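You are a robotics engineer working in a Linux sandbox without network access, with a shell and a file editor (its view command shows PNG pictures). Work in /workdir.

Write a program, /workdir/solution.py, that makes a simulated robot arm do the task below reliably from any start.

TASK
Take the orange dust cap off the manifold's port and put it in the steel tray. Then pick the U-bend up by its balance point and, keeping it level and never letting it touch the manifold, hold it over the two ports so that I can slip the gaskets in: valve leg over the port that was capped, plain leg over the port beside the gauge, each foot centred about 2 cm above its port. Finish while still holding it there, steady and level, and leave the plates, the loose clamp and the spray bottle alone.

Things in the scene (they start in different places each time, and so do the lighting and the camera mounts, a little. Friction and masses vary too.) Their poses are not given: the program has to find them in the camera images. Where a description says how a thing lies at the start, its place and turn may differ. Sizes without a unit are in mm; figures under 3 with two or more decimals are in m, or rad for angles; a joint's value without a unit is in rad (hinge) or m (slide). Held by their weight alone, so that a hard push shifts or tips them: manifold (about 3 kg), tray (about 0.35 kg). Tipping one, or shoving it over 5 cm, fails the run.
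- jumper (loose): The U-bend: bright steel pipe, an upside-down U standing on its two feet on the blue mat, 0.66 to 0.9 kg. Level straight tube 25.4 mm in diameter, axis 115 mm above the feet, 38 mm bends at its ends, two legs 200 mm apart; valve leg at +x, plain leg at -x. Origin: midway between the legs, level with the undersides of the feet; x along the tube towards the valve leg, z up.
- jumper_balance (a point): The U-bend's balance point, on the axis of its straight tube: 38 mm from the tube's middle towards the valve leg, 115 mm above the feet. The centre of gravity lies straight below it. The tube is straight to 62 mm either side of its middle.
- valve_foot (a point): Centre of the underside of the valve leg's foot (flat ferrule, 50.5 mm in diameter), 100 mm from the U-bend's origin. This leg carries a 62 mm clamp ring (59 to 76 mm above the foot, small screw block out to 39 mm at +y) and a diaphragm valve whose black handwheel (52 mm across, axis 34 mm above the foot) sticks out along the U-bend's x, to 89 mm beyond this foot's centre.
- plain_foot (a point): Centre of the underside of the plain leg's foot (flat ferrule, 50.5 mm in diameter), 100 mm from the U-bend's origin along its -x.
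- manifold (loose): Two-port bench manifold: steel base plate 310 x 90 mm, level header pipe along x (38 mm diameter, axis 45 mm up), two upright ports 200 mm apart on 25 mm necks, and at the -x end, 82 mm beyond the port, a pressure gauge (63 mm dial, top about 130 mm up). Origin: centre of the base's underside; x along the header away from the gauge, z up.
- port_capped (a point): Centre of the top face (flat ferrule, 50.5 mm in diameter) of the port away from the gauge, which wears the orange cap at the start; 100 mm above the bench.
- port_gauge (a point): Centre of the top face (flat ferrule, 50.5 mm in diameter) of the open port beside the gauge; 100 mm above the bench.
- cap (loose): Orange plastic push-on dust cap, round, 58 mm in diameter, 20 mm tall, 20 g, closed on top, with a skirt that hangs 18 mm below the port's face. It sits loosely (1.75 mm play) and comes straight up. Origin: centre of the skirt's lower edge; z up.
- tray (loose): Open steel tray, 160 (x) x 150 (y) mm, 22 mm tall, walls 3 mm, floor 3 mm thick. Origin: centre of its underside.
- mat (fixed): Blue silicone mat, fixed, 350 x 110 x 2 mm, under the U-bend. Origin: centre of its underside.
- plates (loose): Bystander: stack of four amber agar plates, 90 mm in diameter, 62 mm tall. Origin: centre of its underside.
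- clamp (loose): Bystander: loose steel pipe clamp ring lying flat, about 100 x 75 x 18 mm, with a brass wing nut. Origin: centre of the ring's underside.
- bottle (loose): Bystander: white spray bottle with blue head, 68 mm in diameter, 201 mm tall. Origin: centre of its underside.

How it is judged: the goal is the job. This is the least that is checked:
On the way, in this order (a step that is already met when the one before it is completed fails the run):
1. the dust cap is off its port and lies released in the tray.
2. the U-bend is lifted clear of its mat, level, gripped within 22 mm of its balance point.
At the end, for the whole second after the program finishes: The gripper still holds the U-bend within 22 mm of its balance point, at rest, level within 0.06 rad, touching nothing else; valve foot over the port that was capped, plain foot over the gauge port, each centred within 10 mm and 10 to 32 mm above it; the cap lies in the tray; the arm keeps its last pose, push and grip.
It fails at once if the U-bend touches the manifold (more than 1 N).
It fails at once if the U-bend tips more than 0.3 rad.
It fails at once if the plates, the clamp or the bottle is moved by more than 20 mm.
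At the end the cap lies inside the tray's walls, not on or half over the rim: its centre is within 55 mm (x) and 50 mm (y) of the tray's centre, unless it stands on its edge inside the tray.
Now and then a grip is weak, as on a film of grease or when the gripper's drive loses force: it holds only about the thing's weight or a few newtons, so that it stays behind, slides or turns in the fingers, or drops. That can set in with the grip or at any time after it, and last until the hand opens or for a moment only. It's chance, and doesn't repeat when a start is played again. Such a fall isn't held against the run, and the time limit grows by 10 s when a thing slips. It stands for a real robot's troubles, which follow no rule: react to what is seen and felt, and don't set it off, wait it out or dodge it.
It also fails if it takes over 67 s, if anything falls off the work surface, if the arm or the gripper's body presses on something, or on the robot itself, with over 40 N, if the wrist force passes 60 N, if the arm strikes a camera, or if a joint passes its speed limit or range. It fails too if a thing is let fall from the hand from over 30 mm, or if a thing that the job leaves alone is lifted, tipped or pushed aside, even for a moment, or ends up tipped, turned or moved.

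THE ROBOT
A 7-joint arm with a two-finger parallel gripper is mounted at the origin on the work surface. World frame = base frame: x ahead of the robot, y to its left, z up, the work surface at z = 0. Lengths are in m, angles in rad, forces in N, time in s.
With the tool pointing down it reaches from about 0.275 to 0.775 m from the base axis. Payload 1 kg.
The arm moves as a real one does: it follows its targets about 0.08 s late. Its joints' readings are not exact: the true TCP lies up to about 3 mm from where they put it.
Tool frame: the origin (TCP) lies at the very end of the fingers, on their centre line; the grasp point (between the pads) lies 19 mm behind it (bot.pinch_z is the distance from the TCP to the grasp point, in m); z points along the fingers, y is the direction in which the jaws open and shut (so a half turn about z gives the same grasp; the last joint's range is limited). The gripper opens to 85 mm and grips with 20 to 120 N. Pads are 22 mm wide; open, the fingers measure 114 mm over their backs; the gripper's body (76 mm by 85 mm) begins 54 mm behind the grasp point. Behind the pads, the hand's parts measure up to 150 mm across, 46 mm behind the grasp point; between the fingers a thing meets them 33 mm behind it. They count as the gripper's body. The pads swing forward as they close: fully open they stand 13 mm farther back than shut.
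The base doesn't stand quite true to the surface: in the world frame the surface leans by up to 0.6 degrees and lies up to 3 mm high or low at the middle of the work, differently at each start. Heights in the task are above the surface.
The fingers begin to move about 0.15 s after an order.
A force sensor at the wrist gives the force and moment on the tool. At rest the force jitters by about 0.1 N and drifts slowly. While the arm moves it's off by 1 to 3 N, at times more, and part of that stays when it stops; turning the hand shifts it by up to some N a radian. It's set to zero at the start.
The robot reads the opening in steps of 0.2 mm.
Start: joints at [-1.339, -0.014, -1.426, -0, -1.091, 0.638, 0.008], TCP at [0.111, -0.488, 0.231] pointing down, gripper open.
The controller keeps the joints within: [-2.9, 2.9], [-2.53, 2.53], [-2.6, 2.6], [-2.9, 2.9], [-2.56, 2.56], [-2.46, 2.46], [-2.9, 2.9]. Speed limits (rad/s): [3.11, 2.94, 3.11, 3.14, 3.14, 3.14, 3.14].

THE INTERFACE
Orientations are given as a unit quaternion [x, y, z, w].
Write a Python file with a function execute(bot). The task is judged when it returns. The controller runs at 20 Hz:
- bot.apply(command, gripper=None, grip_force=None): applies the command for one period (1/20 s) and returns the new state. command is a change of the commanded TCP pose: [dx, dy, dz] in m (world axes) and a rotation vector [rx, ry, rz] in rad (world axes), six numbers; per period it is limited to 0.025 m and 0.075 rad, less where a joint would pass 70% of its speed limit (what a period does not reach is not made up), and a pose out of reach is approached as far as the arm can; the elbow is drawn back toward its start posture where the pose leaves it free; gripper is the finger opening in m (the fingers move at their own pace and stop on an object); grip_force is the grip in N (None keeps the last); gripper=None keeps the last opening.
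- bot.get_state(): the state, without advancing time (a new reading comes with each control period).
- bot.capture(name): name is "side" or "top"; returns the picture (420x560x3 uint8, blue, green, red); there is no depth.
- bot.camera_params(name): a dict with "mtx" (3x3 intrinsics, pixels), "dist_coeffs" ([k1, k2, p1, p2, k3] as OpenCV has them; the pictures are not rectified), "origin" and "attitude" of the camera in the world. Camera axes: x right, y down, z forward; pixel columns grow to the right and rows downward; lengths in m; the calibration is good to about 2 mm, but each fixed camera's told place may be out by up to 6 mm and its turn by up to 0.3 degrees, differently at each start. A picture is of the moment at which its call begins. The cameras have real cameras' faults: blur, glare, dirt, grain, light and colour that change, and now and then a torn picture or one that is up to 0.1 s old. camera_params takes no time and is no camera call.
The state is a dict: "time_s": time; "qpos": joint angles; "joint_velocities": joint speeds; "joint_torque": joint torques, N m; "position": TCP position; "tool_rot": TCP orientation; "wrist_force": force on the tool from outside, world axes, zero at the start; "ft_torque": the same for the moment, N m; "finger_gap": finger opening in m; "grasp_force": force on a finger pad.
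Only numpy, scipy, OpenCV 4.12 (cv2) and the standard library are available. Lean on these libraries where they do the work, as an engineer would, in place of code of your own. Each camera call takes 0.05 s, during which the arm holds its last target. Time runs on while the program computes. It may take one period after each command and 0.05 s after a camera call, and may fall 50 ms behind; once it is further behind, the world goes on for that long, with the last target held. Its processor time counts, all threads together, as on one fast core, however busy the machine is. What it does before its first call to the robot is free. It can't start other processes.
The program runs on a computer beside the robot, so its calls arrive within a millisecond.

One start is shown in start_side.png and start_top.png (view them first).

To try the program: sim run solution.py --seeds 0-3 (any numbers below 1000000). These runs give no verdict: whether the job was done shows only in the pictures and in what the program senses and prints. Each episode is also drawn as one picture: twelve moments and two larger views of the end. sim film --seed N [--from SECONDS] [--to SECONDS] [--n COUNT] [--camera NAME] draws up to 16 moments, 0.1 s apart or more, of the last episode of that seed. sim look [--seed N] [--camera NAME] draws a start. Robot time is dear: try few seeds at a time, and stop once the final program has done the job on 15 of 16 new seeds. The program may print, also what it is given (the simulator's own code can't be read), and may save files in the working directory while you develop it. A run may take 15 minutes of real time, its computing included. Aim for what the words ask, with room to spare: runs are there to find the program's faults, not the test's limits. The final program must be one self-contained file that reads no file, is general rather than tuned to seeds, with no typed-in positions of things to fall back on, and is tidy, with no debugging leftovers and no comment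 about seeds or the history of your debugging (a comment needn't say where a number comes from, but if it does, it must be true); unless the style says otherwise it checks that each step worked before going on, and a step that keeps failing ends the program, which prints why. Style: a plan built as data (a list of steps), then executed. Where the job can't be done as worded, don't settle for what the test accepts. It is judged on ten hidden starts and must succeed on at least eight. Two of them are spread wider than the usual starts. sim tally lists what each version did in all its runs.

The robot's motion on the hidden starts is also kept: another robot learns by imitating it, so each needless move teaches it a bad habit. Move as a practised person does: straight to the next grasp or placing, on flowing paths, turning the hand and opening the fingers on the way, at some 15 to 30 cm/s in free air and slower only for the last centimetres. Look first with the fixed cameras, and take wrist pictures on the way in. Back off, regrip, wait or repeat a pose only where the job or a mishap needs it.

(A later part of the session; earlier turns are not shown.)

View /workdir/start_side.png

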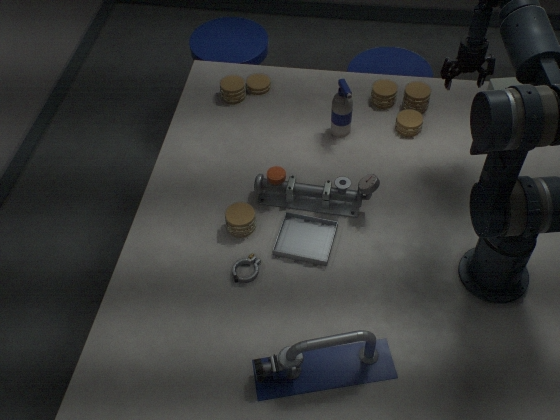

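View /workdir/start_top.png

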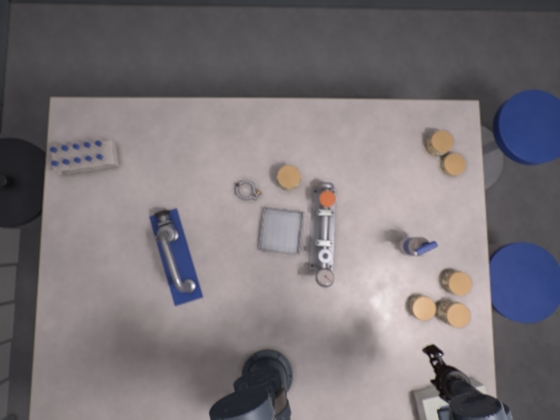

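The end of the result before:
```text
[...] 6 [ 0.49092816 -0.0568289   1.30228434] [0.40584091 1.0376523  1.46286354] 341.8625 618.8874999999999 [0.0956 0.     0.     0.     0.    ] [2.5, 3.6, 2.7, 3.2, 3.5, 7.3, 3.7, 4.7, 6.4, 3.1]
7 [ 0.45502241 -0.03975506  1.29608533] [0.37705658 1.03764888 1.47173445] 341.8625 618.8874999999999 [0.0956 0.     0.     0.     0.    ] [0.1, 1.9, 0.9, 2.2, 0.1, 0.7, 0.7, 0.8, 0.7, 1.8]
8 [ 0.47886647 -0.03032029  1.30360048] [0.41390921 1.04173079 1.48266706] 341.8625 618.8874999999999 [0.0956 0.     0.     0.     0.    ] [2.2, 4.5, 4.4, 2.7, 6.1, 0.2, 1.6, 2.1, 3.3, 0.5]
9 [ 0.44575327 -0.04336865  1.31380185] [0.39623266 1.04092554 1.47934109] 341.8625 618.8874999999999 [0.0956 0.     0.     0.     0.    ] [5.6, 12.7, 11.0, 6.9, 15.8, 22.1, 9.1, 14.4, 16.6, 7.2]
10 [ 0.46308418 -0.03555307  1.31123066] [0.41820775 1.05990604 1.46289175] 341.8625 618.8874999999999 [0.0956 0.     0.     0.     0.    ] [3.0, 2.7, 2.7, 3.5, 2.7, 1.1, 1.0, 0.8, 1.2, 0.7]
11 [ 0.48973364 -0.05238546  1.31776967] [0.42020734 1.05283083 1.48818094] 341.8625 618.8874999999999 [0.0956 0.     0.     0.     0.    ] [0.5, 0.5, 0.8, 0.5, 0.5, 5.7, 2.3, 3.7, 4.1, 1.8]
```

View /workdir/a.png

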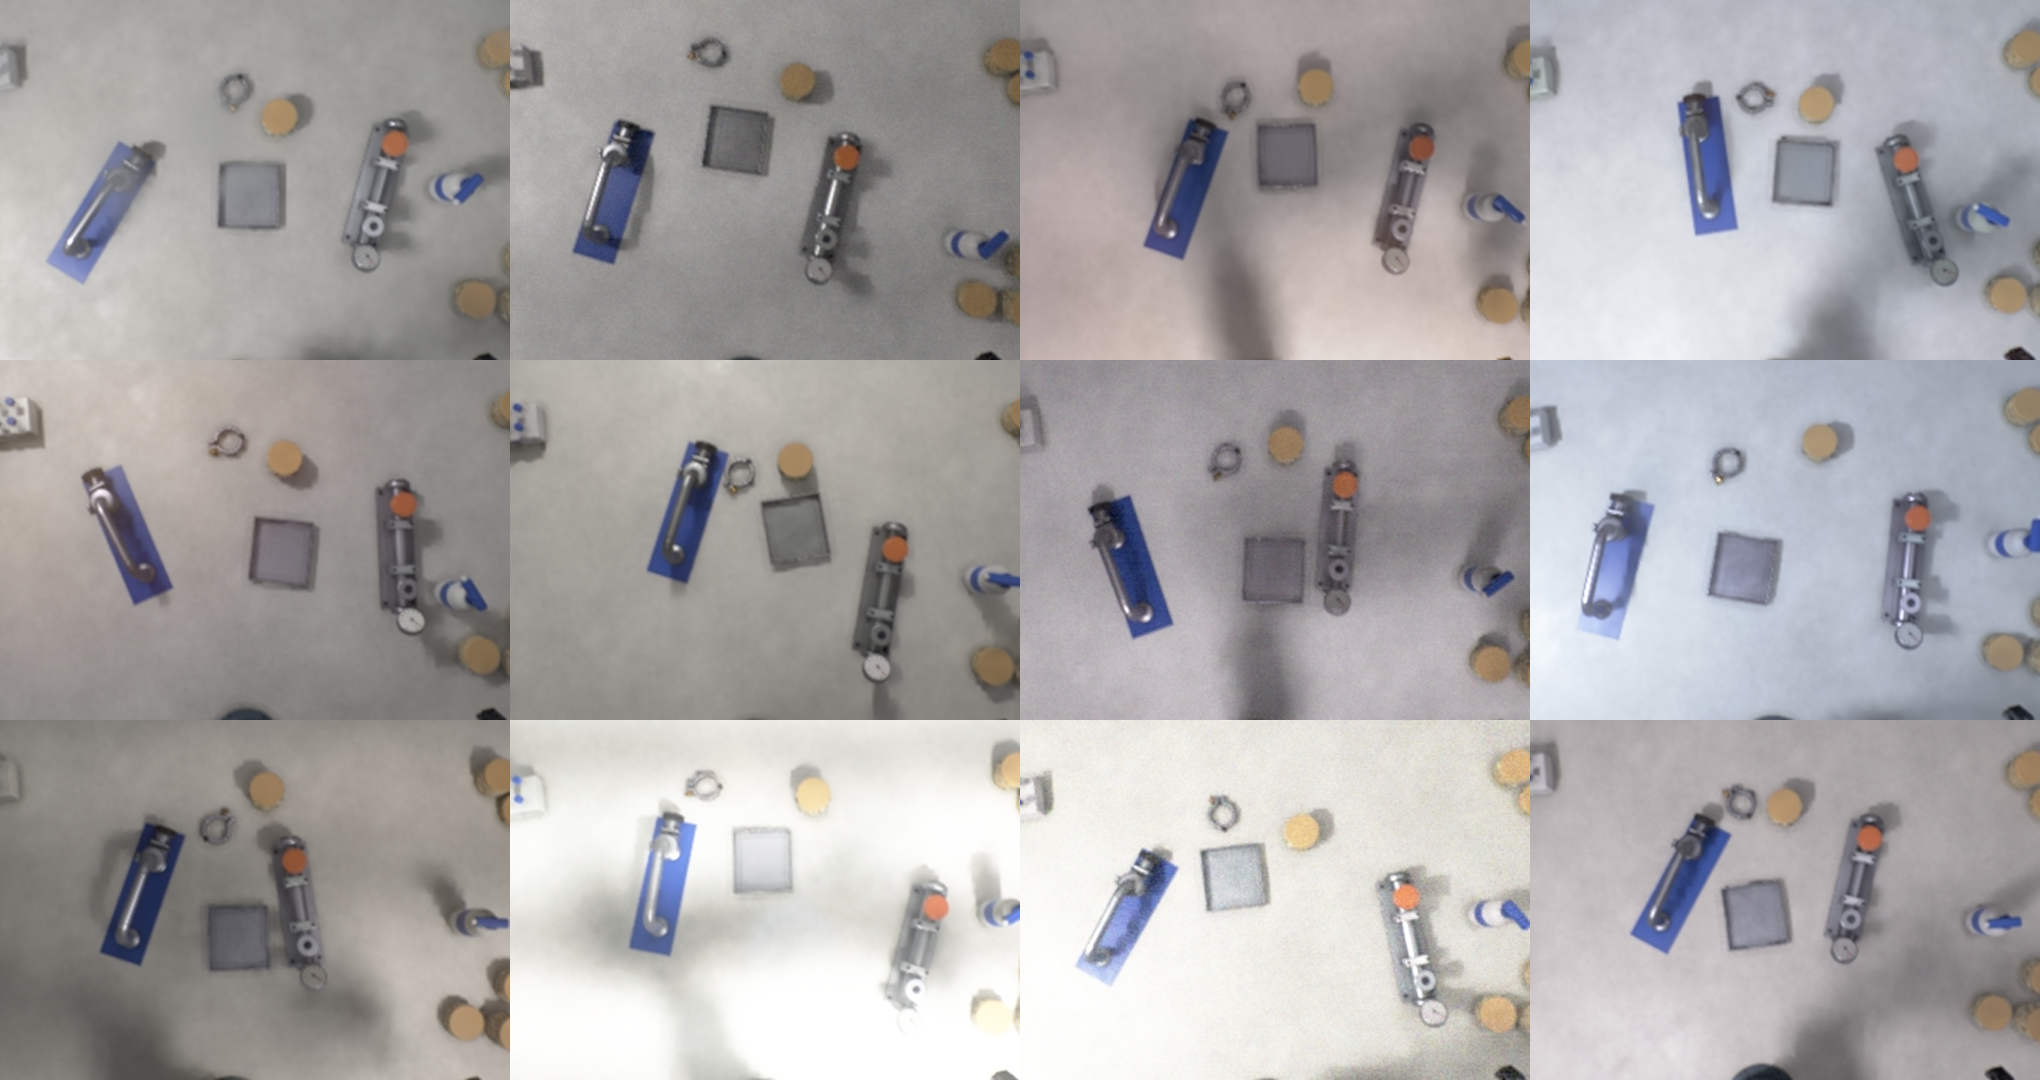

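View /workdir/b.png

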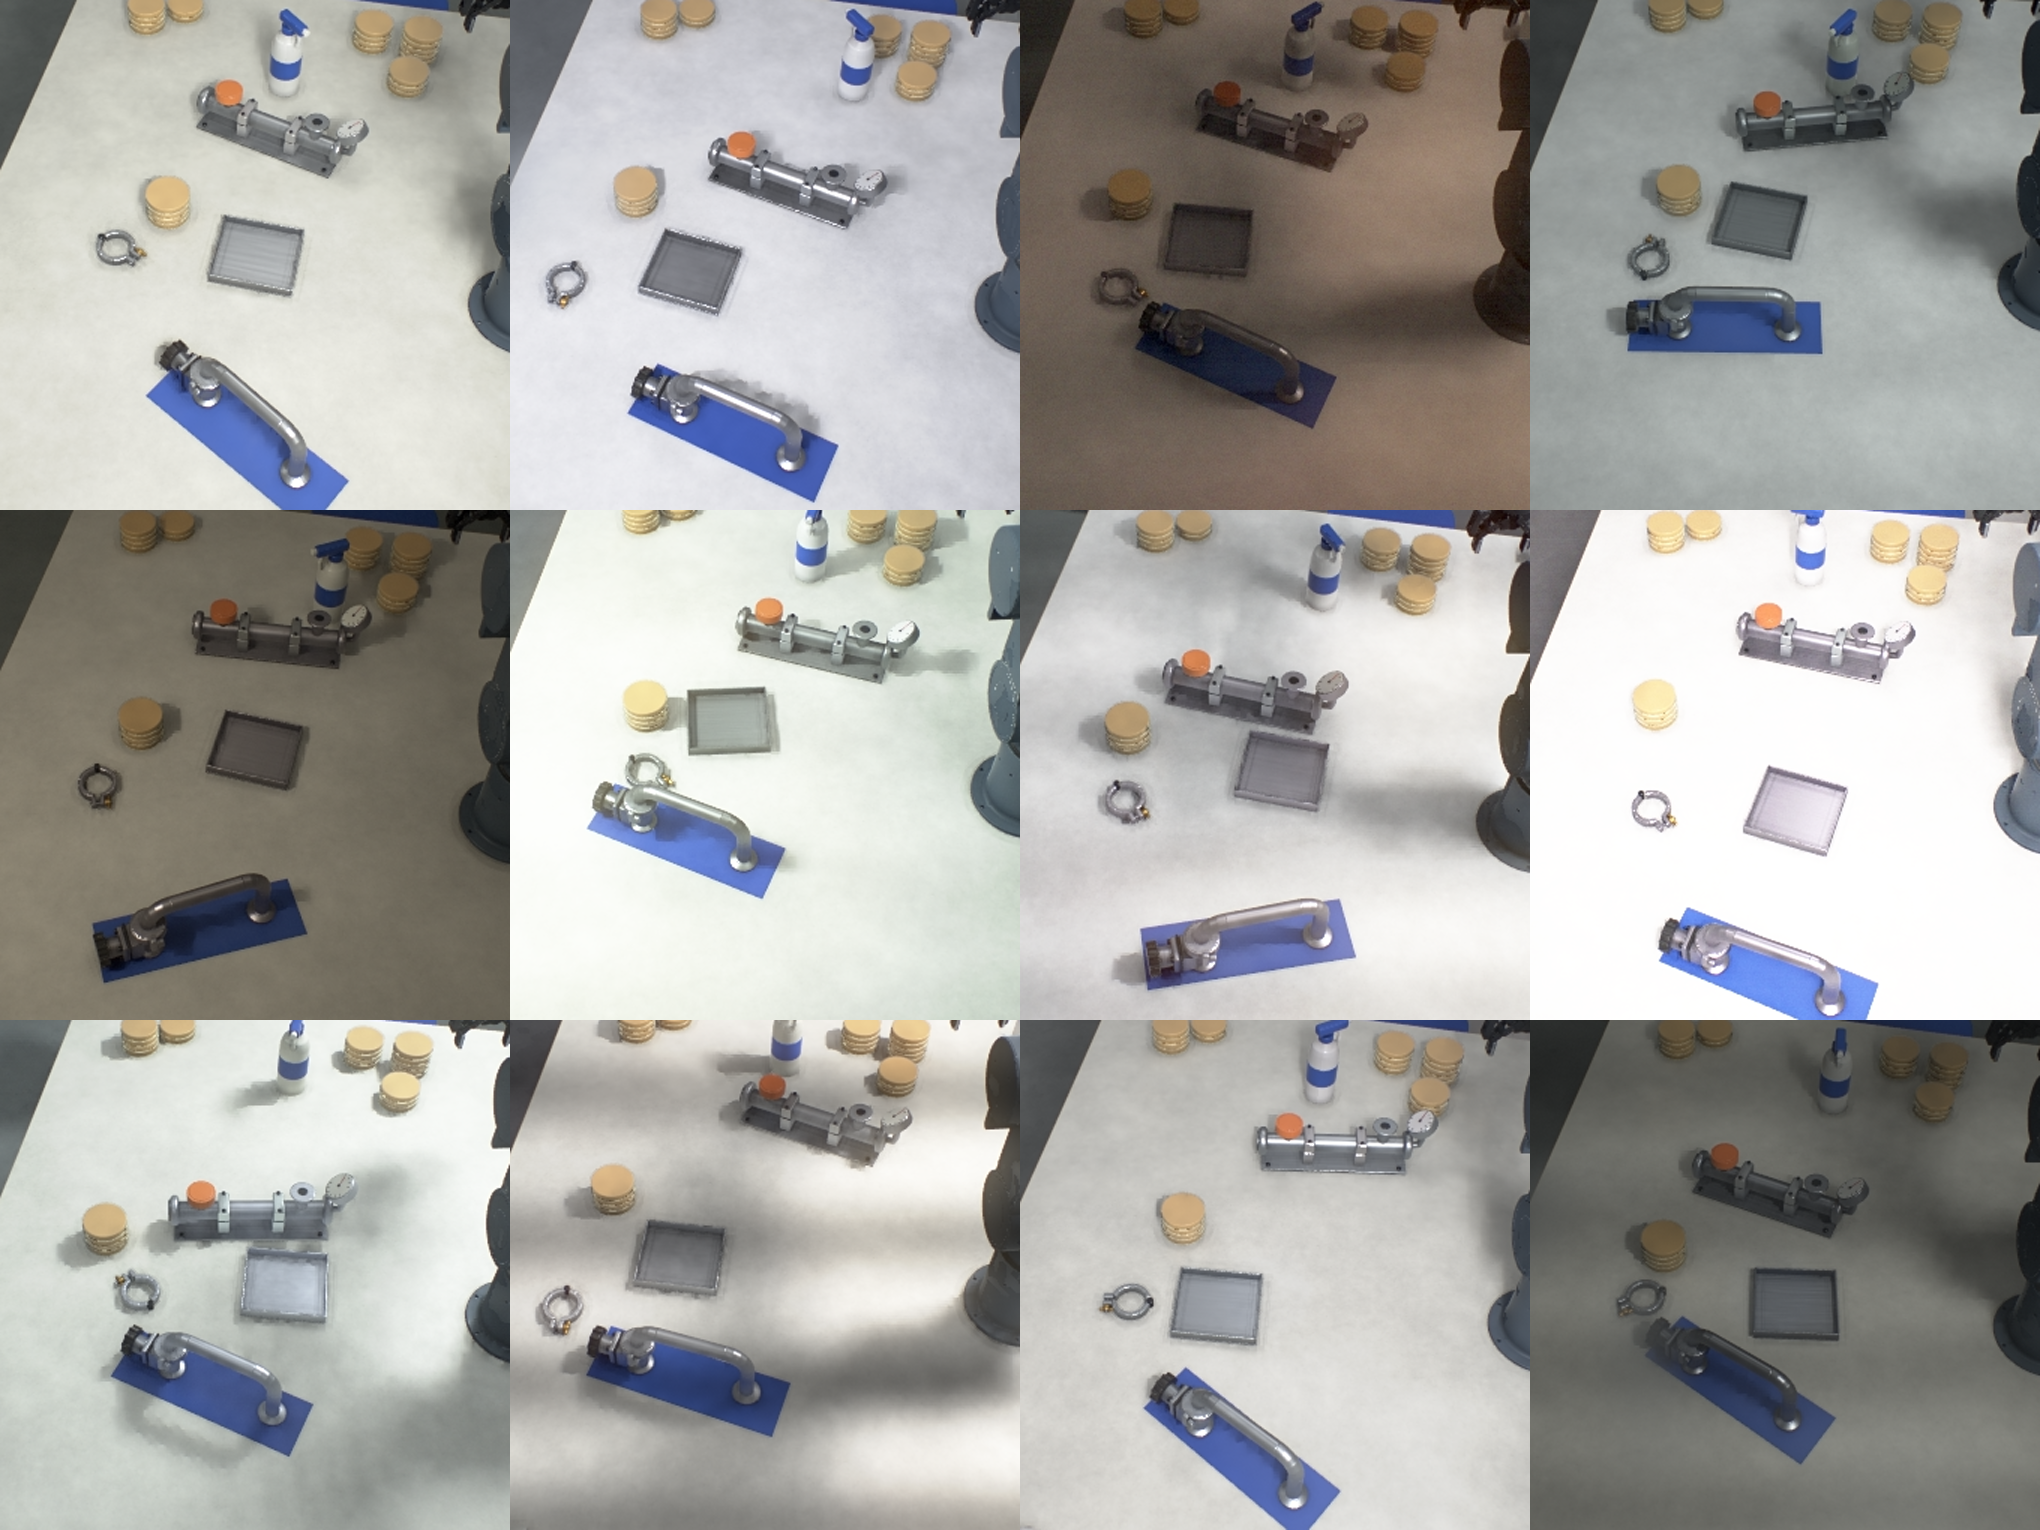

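```bash
cd /workdir; python3 -c "
import cv2,pickle,numpy as np
def L(i,n): return np.mean(pickle.load(open('data/s%02d.pkl'%i,'rb'))[n],0).astype('uint8')
def Z(a,f): return cv2.resize(a,None,fx=f,fy=f,interpolation=cv2.INTER_CUBIC)
cv2.imwrite('a.png',np.vstack([Z(L(8,'side')[170:240,250:400],10),Z(L(6,'side')[315:405,210:360],10)]))
cv2.imwrite('b.png',np.hstack([np.vstack([Z(L(i,'side')[220:320,440:560],5),Z(L(i,'top')[320:420,210:330],5)]) for i in (0,4,9)]))
"
```

View /workdir/a.png

View /workdir/b.png

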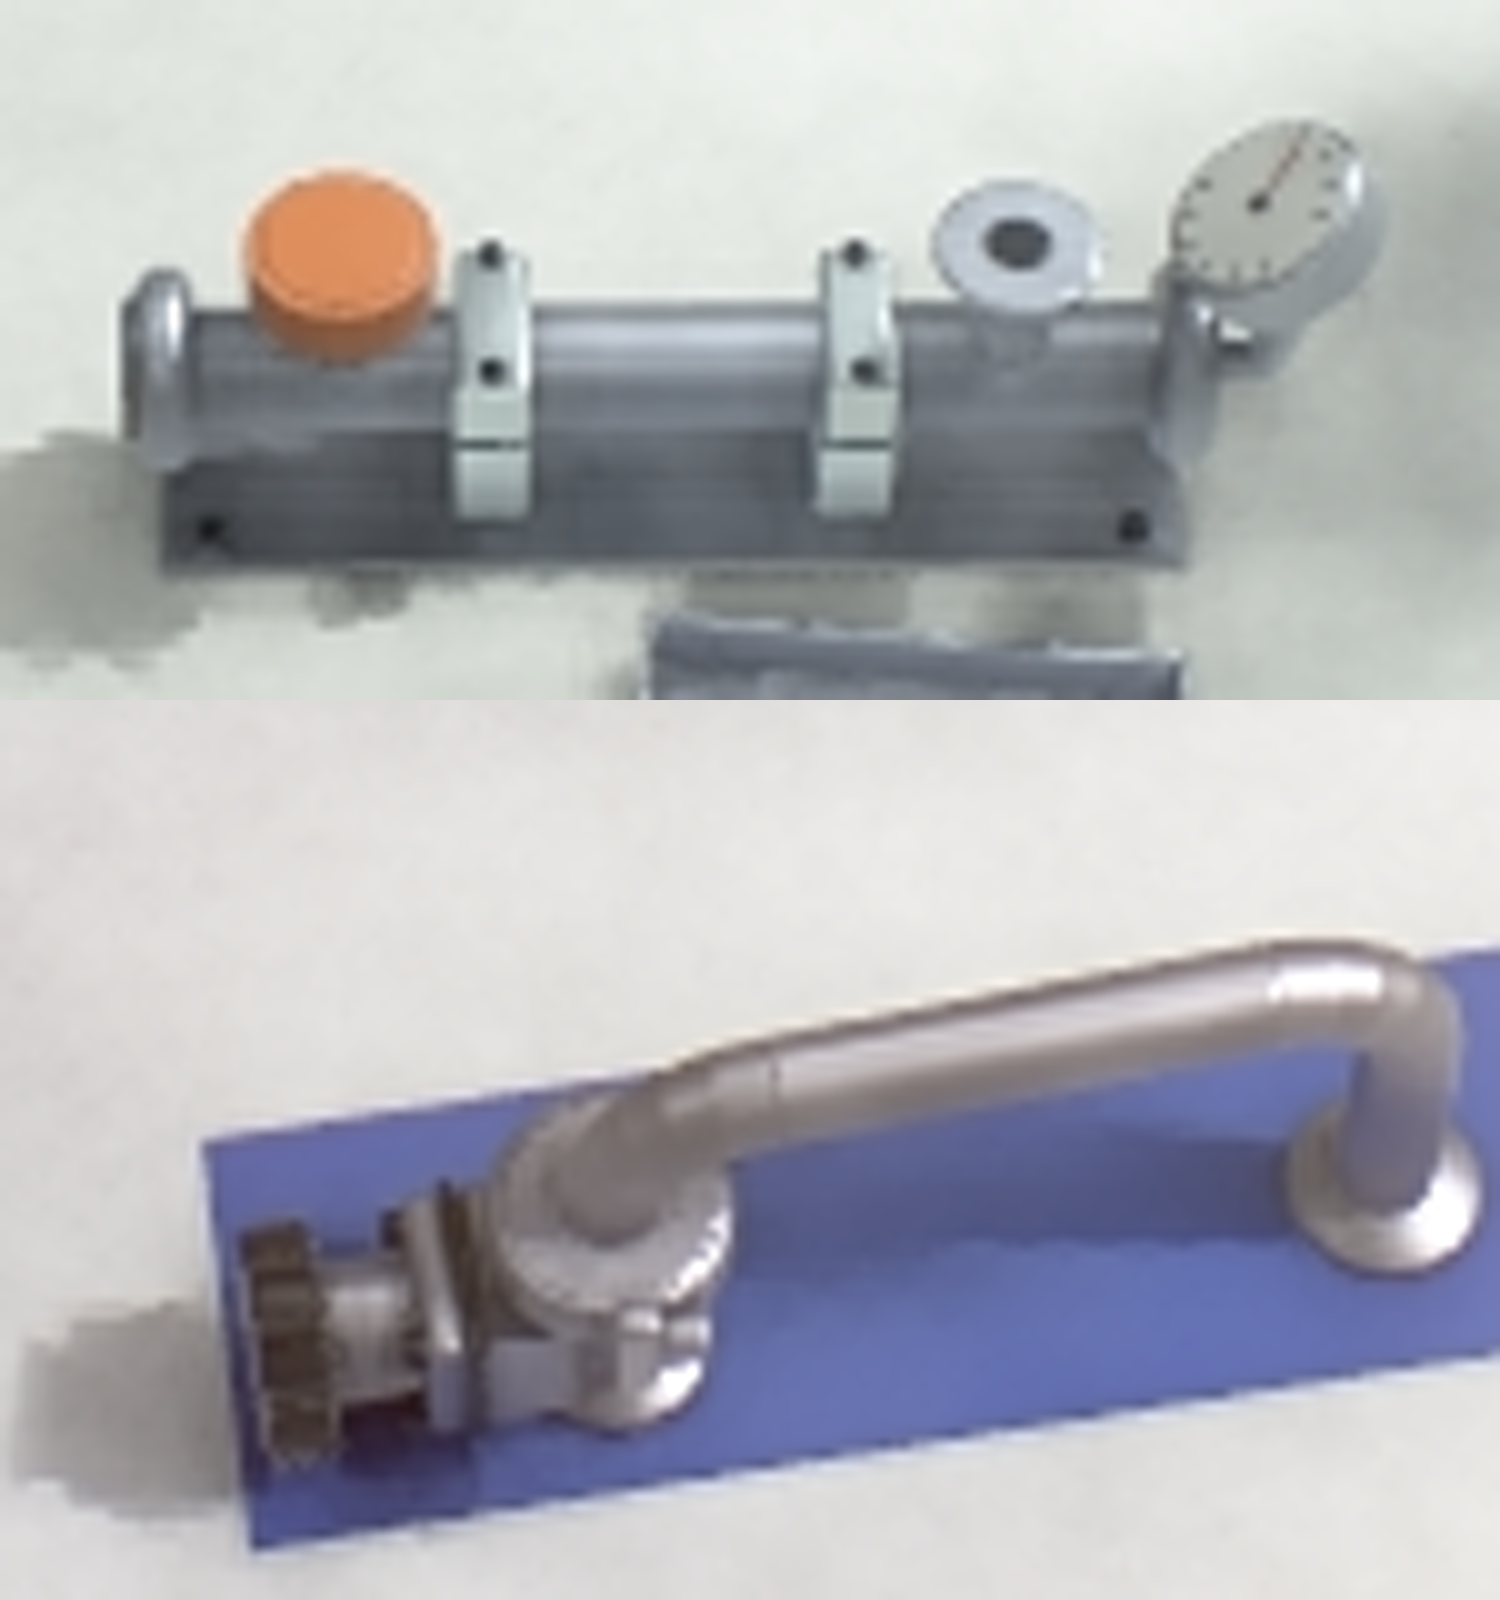

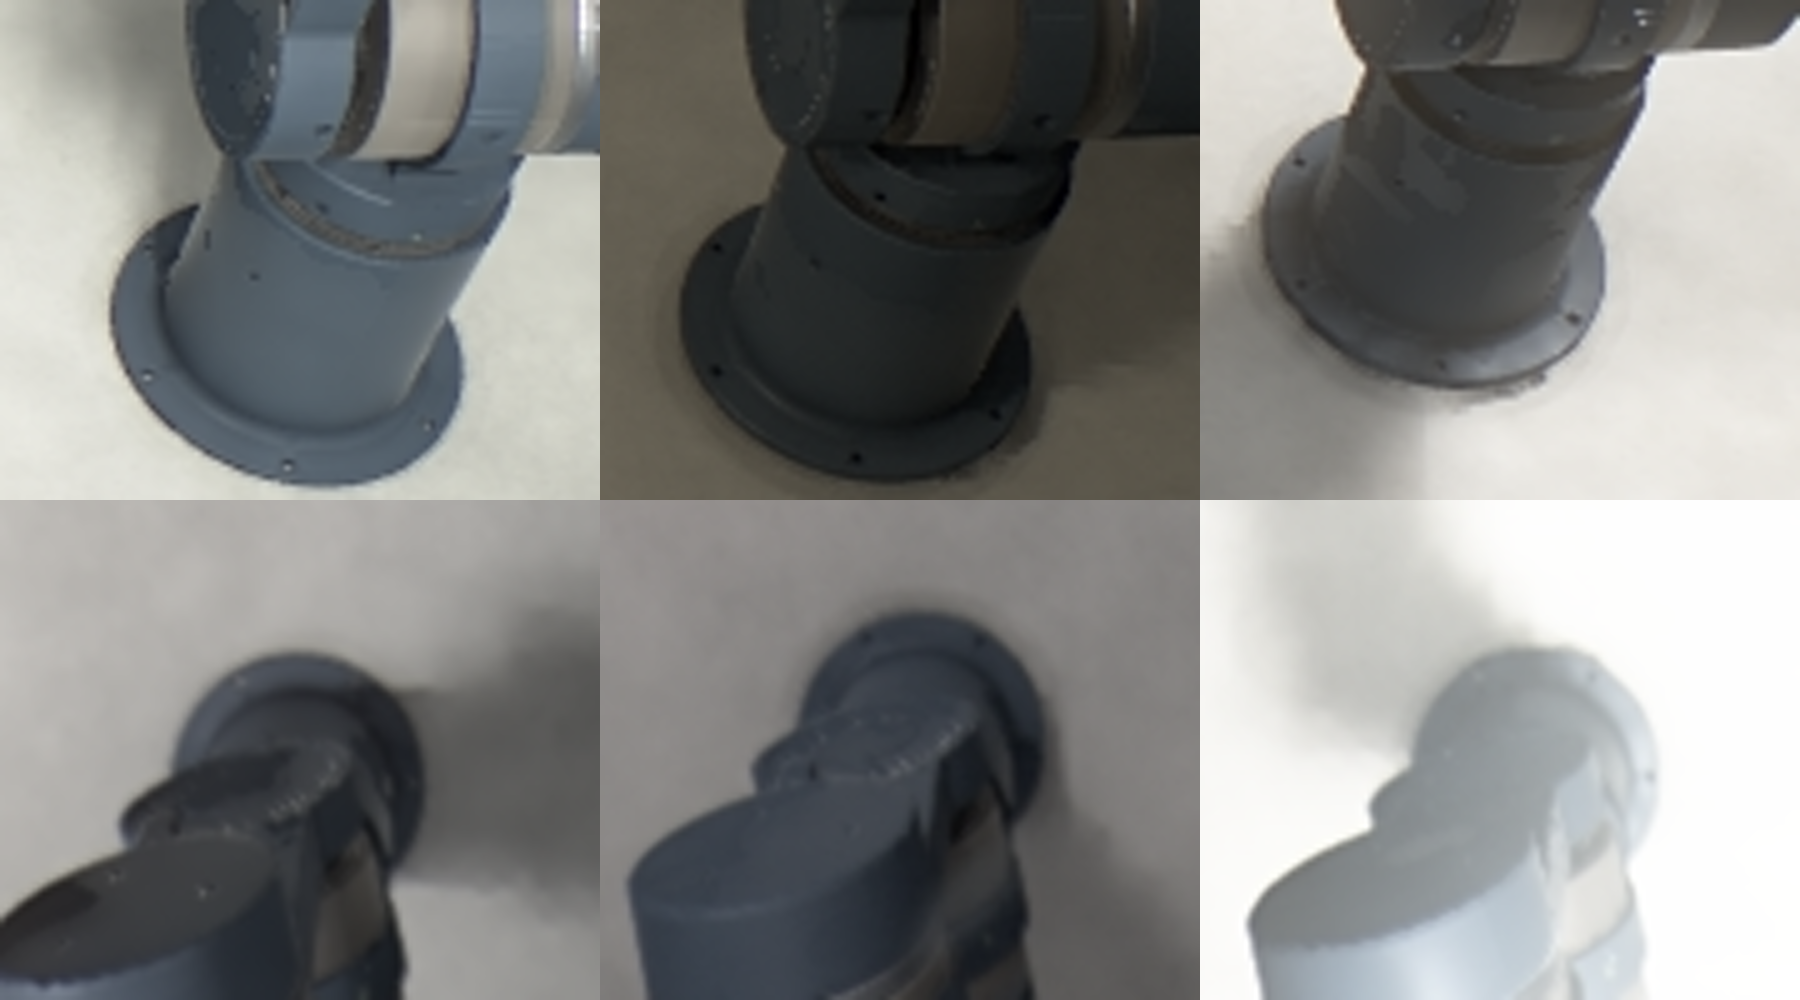

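```bash
cd /workdir; cat > vis.py <<'E'
import cv2
import numpy as np
from scipy.optimize import least_squares
from scipy.spatial.transform import Rotation

cv2.setNumThreads(1)
MM = 1e-3
UP = np.array([0.0, 0.0, 1.0])


class Failure(Exception):
    """A step did not work."""


def unit(v):
    return v / np.maximum(np.linalg.norm(v, axis=-1, keepdims=True), 1e-12)


def wrap(angle):
    return (angle + np.pi) % (2 * np.pi) - np.pi


def rotation(pose):
    """Rotation matrix of a pose [x, y, z, yaw, pitch, roll]."""
    return Rotation.from_euler("ZYX", pose[3:]).as_matrix()


def to_world(pose, points):
    return np.asarray(points) @ rotation(pose).T + pose[:3]


# ------------------------------------------------------------------ shapes

SPACING = 4 * MM    # between the points of an outline
VOXEL = 2 * MM


def spaced(a, b):
    n = max(1, round(np.linalg.norm(b - a) / SPACING))
    return a + np.outer((np.arange(n) + 0.5) / n, b - a), np.tile(unit(b - a), (n, 1))


class Cylinder:
    """A cylinder from a to b (mm); rims says which of its two end circles show as edges."""

    def __init__(self, a, b, diameter, rims=(0, 1), sides=True):
        self.a, self.b, self.radius = np.array(a) * MM, np.array(b) * MM, diameter * MM / 2
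        self.axis = unit(self.b - self.a)
        self.rims, self.sides = rims, sides
        reach = self.radius * np.sqrt(np.maximum(1 - self.axis ** 2, 0))
        self.low, self.high = np.minimum(self.a, self.b) - reach, np.maximum(self.a, self.b) + reach

    def edges(self):
        u = unit(np.cross(self.axis, [0.3, 0.9, 0.1]))
        v = np.cross(self.axis, u)
        t = np.linspace(0, 2 * np.pi, max(8, round(2 * np.pi * self.radius / SPACING)), endpoint=False)
        spokes = np.outer(np.cos(t), u) + np.outer(np.sin(t), v)
        return [((self.a, self.b)[k] + self.radius * spokes, np.cross(self.axis, spokes)) for k in self.rims]

    def spine(self):
        points, tangents = spaced(self.a, self.b)
        return [(points, tangents, np.full(len(points), self.radius))] if self.sides else []

    def contains(self, p, margin):
        along = (p - self.a) @ self.axis
        across = np.linalg.norm(p - self.a - along[..., None] * self.axis, axis=-1)
        ends = margin if self.rims else -margin
        return (along > ends) & (along < np.linalg.norm(self.b - self.a) - ends) & (across < self.radius - margin)


class Box:
    """A box between two corners (mm); one that isn't drawn only hides what is behind it."""

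    def __init__(self, low, high, drawn=True):
        self.low, self.high, self.drawn = np.array(low) * MM, np.array(high) * MM, drawn

    def edges(self):
        corners = np.array([np.where(bits, self.high, self.low) for bits in np.ndindex(2, 2, 2)])
        return [spaced(corners[i], corners[i | bit])
                for i in range(8) for bit in (1, 2, 4) if self.drawn and not i & bit]

    def spine(self):
        return []

    def contains(self, p, margin):
        return np.all((p > self.low + margin) & (p < self.high - margin), axis=-1)


class Shape:
    """A thing made of cylinders and boxes, able to tell the outline it shows to an eye."""

    def __init__(self, *solids):
        edges = [(p, t, np.zeros(len(p))) for s in solids for p, t in s.edges()]
        parts = edges + [(p, t, side * r) for s in solids for p, t, r in s.spine() for side in (-1, 1)]
        self.points, self.tangents, self.offsets = (np.concatenate(c) for c in zip(*parts))
        self.low = np.min([s.low for s in solids], axis=0) - 2 * VOXEL
        high = np.max([s.high for s in solids], axis=0) + 2 * VOXEL
        self.filled = np.zeros(np.ceil((high - self.low) / VOXEL).astype(int) + 1, bool)
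        for s in solids:
            first, last = ((c - self.low) // VOXEL for c in (s.low, s.high + 2 * VOXEL))
            block = tuple(slice(int(i), int(j)) for i, j in zip(first, last))
            self.filled[block] |= s.contains(np.moveaxis(np.mgrid[block], 0, -1) * VOXEL + self.low, 1.4 * MM)

    def hides(self, pose, points, eye, reach=0.12):
        """Which of the world points this shape, at the pose, hides from the eye."""
        turn = rotation(pose)
        start = ((points - pose[:3]) @ turn - self.low) / VOXEL + 0.5
        rays = unit(eye - points) @ turn
        steps = np.arange(1, reach / VOXEL, 1.5)
        cells = (start[:, None] + steps[:, None] * rays[:, None]).astype(np.int32)
        flat = np.ravel_multi_index(np.moveaxis(cells, -1, 0), self.filled.shape, mode="clip")
        return self.filled.ravel()[flat].any(axis=1)

    def outline(self, pose, eye):
        """Points and tangents, in the shape's frame, of the edges visible from the eye."""
        sight = (eye - pose[:3]) @ rotation(pose) - self.points
        points = self.points + self.offsets[:, None] * unit(np.cross(self.tangents, sight))
        seen = np.abs(np.sum(self.tangents * unit(sight), axis=1)) < 0.9
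        seen &= ~self.hides(pose, to_world(pose, points), eye)
        return points[seen], self.tangents[seen]


def bend(side):
    t = np.linspace(0, np.pi / 2, 9)
    arc = np.c_[side * (62 + 38 * np.sin(t)), 0 * t, 77 + 38 * np.cos(t)]
    return [Cylinder(a, b, 25.4, rims=()) for a, b in zip(arc, arc[1:])]


def ubend_solids():
    return [Cylinder((-62, 0, 115), (62, 0, 115), 25.4, rims=()), *bend(1), *bend(-1),
            Cylinder((-100, 0, 8), (-100, 0, 77), 25.4, rims=()),
            *(Cylinder((x, 0, 0.5), (x, 0, 3.5), 50.5, rims=(0,), sides=False) for x in (-100, 100)),
            Cylinder((100, 0, 62), (100, 0, 73), 62),
            Box((84, -17, 10), (135, 17, 58), drawn=False),
            Box((92, 25, 59), (108, 39, 76), drawn=False),
            Box((134, -24, 10), (144, 24, 58)),
            Cylinder((144, 0, 34), (171, 0, 34), 32, rims=()),
            Cylinder((171, 0, 34), (188, 0, 34), 50)]


def manifold_solids():
    return [Box((-155, -45, 0), (155, 45, 6)),
            Cylinder((-145, 0, 45), (145, 0, 45), 38, rims=()),
            *(Cylinder((s * 143, 0, 45), (s * 158, 0, 45), 60, rims=(1,)) for s in (-1, 1)),
            *(Box((x - 10, -31, 6), (x + 10, 31, 72)) for x in (-55, 55)),
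            *(Cylinder((x, 0, 62), (x, 0, 94), 25, rims=()) for x in (-100, 100)),
            Cylinder((-100, 0, 96), (-100, 0, 100), 50.5, rims=(1,), sides=False),
            Cylinder((-100, 0, 99), (-100, 0, 100), 21, rims=(1,), sides=False),
            Cylinder((-189, 0, 95), (-175, 0, 115), 63)]


UBEND = Shape(*ubend_solids())
CAPPED_MANIFOLD = Shape(*manifold_solids(), Cylinder((100, 0, 82), (100, 0, 102), 58))
MAT = Shape(Box((-175, -55, 1), (175, 55, 1.5)))
TRAY = Shape(Box((-80, -75, 0), (80, 75, 22)))
BASE = Shape(Cylinder((0, 0, 0), (0, 0, 8), 200))


# ------------------------------------------------------------------ cameras

class Camera:
    """A fixed camera as a pinhole, with its latest (undistorted) picture."""

    def __init__(self, params):
        self.matrix = np.asarray(params["mtx"], float)
        self.told_origin = np.asarray(params["origin"], float)
        self.told_turn = Rotation.from_quat(params["attitude"]).as_matrix()
        self.maps = cv2.initUndistortRectifyMap(self.matrix, np.asarray(params["dist_coeffs"]), None,
                                                self.matrix, (560, 420), cv2.CV_32FC1)
        self.correct(np.zeros(6))

    def correct(self, error):
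        """Correct the told pose by a shift and a rotation vector."""
        self.origin = self.told_origin + error[:3]
        self.turn = cv2.Rodrigues(error[3:])[0] @ self.told_turn
        self.projection = self.turn @ self.matrix.T

    def project(self, points):
        p = (points - self.origin) @ self.projection
        return p[..., :2] / p[..., 2:]

    def at_height(self, pixel, z):
        ray = self.turn @ np.linalg.solve(self.matrix, [*pixel, 1.0])
        return self.origin + ray * (z - self.origin[2]) / ray[2]

    def develop(self, frames):
        """Merge frames (three outvote a torn one) and even out the light and its colour."""
        frames = [f.astype(np.float32) * np.float32(128 / np.mean(cv2.mean(f)[:3])) for f in frames]
        image = frames[0]
        if len(frames) == 3:
            a, b, c = frames
            image = np.maximum(np.minimum(a, b), np.minimum(np.maximum(a, b), c))
        image = cv2.remap(image, *self.maps, cv2.INTER_CUBIC, borderMode=cv2.BORDER_REPLICATE)
        small = cv2.convertScaleAbs(cv2.resize(image, None, fx=0.25, fy=0.25, interpolation=cv2.INTER_AREA), alpha=0.5)
        light = cv2.blur(cv2.medianBlur(small, 25).astype(np.float32), (7, 7)) * 2
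        self.image = image / (cv2.resize(light, image.shape[1::-1]) + 4)
        smooth = cv2.GaussianBlur(self.image, (0, 0), 0.7)
        gx, gy = (cv2.Scharr(smooth, -1, dx, 1 - dx, scale=1 / 32) for dx in (1, 0))
        mean = np.full((1, 3), 1 / 3, np.float32)
        self.tensor = cv2.merge([cv2.transform(g, mean) for g in (gx * gx, 2 * gx * gy, gy * gy)])

    def edge_strength(self, pixels, normals):
        """Colour gradient along the normals (n x 2) at the pixels (n x k x 2)."""
        tensor = cv2.remap(self.tensor, pixels.astype(np.float32), None, cv2.INTER_LINEAR)
        nx, ny = normals.T
        return np.sqrt(np.maximum(np.einsum("nkc,cn->nk", tensor, np.array([nx * nx, nx * ny, ny * ny])), 0))

    def draw(self, pose, points, tangents):
        """Pixels and image normals of outline points of a thing at the pose."""
        pixels = self.project(to_world(pose, points))
        along = unit(self.project(to_world(pose, points + MM * tangents)) - pixels)
        return pixels, along[:, ::-1] * [1, -1]
E
cat > dev0.py <<'E'
from vis import *
import pickle
def load(i):
    d=pickle.load(open('data/s%02d.pkl'%i,'rb')); cams=[]
    for n in ('top','side'):
        c=Camera(d[n+'_p']); c.develop(d[n][:3]); c.name=n; cams.append(c)
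    return cams
if __name__=='__main__':
    import time
    A=[];B=[];C=[]
    for i in range(12):
        t=time.time();cams=load(i);print(time.time()-t)
        for c in cams:
            im=c.image
            b,g,r=cv2.split(cv2.GaussianBlur(im,(0,0),1.5)+.03)
            o=(r-g)/(r+g+b); bl=(b-r)/(r+g+b)
            A.append(np.hstack([np.clip(im*180,0,255),np.clip(np.dstack([bl*800,o*0,o*800]),0,255)]))
            B.append(np.clip(np.sqrt(c.tensor[...,0]+c.tensor[...,2])*1500,0,255))
    sel=[4,5,18,19,14,15,20,21]
    cv2.imwrite('a.png',np.vstack([np.hstack([A[sel[k]],A[sel[k+1]]]) for k in (0,2,4,6)]))
    cv2.imwrite('b.png',np.vstack([np.hstack([B[j] for j in sel[k:k+4]]) for k in (0,4)]))
E
python3 dev0.py
```

View /workdir/a.png

View /workdir/b.png

```text
0.3756527900695801
0.24789094924926758
0.22913193702697754
0.3249983787536621
0.3679966926574707
0.3405900001525879
0.3549022674560547
0.3771963119506836
0.3356926441192627
0.2683088779449463
0.253751277923584
0.34754467010498047
[ WARN:0@7.634] global loadsave.cpp:1063 imwrite_ Unsupported depth image for selected encoder is fallbacked to CV_8U.
```

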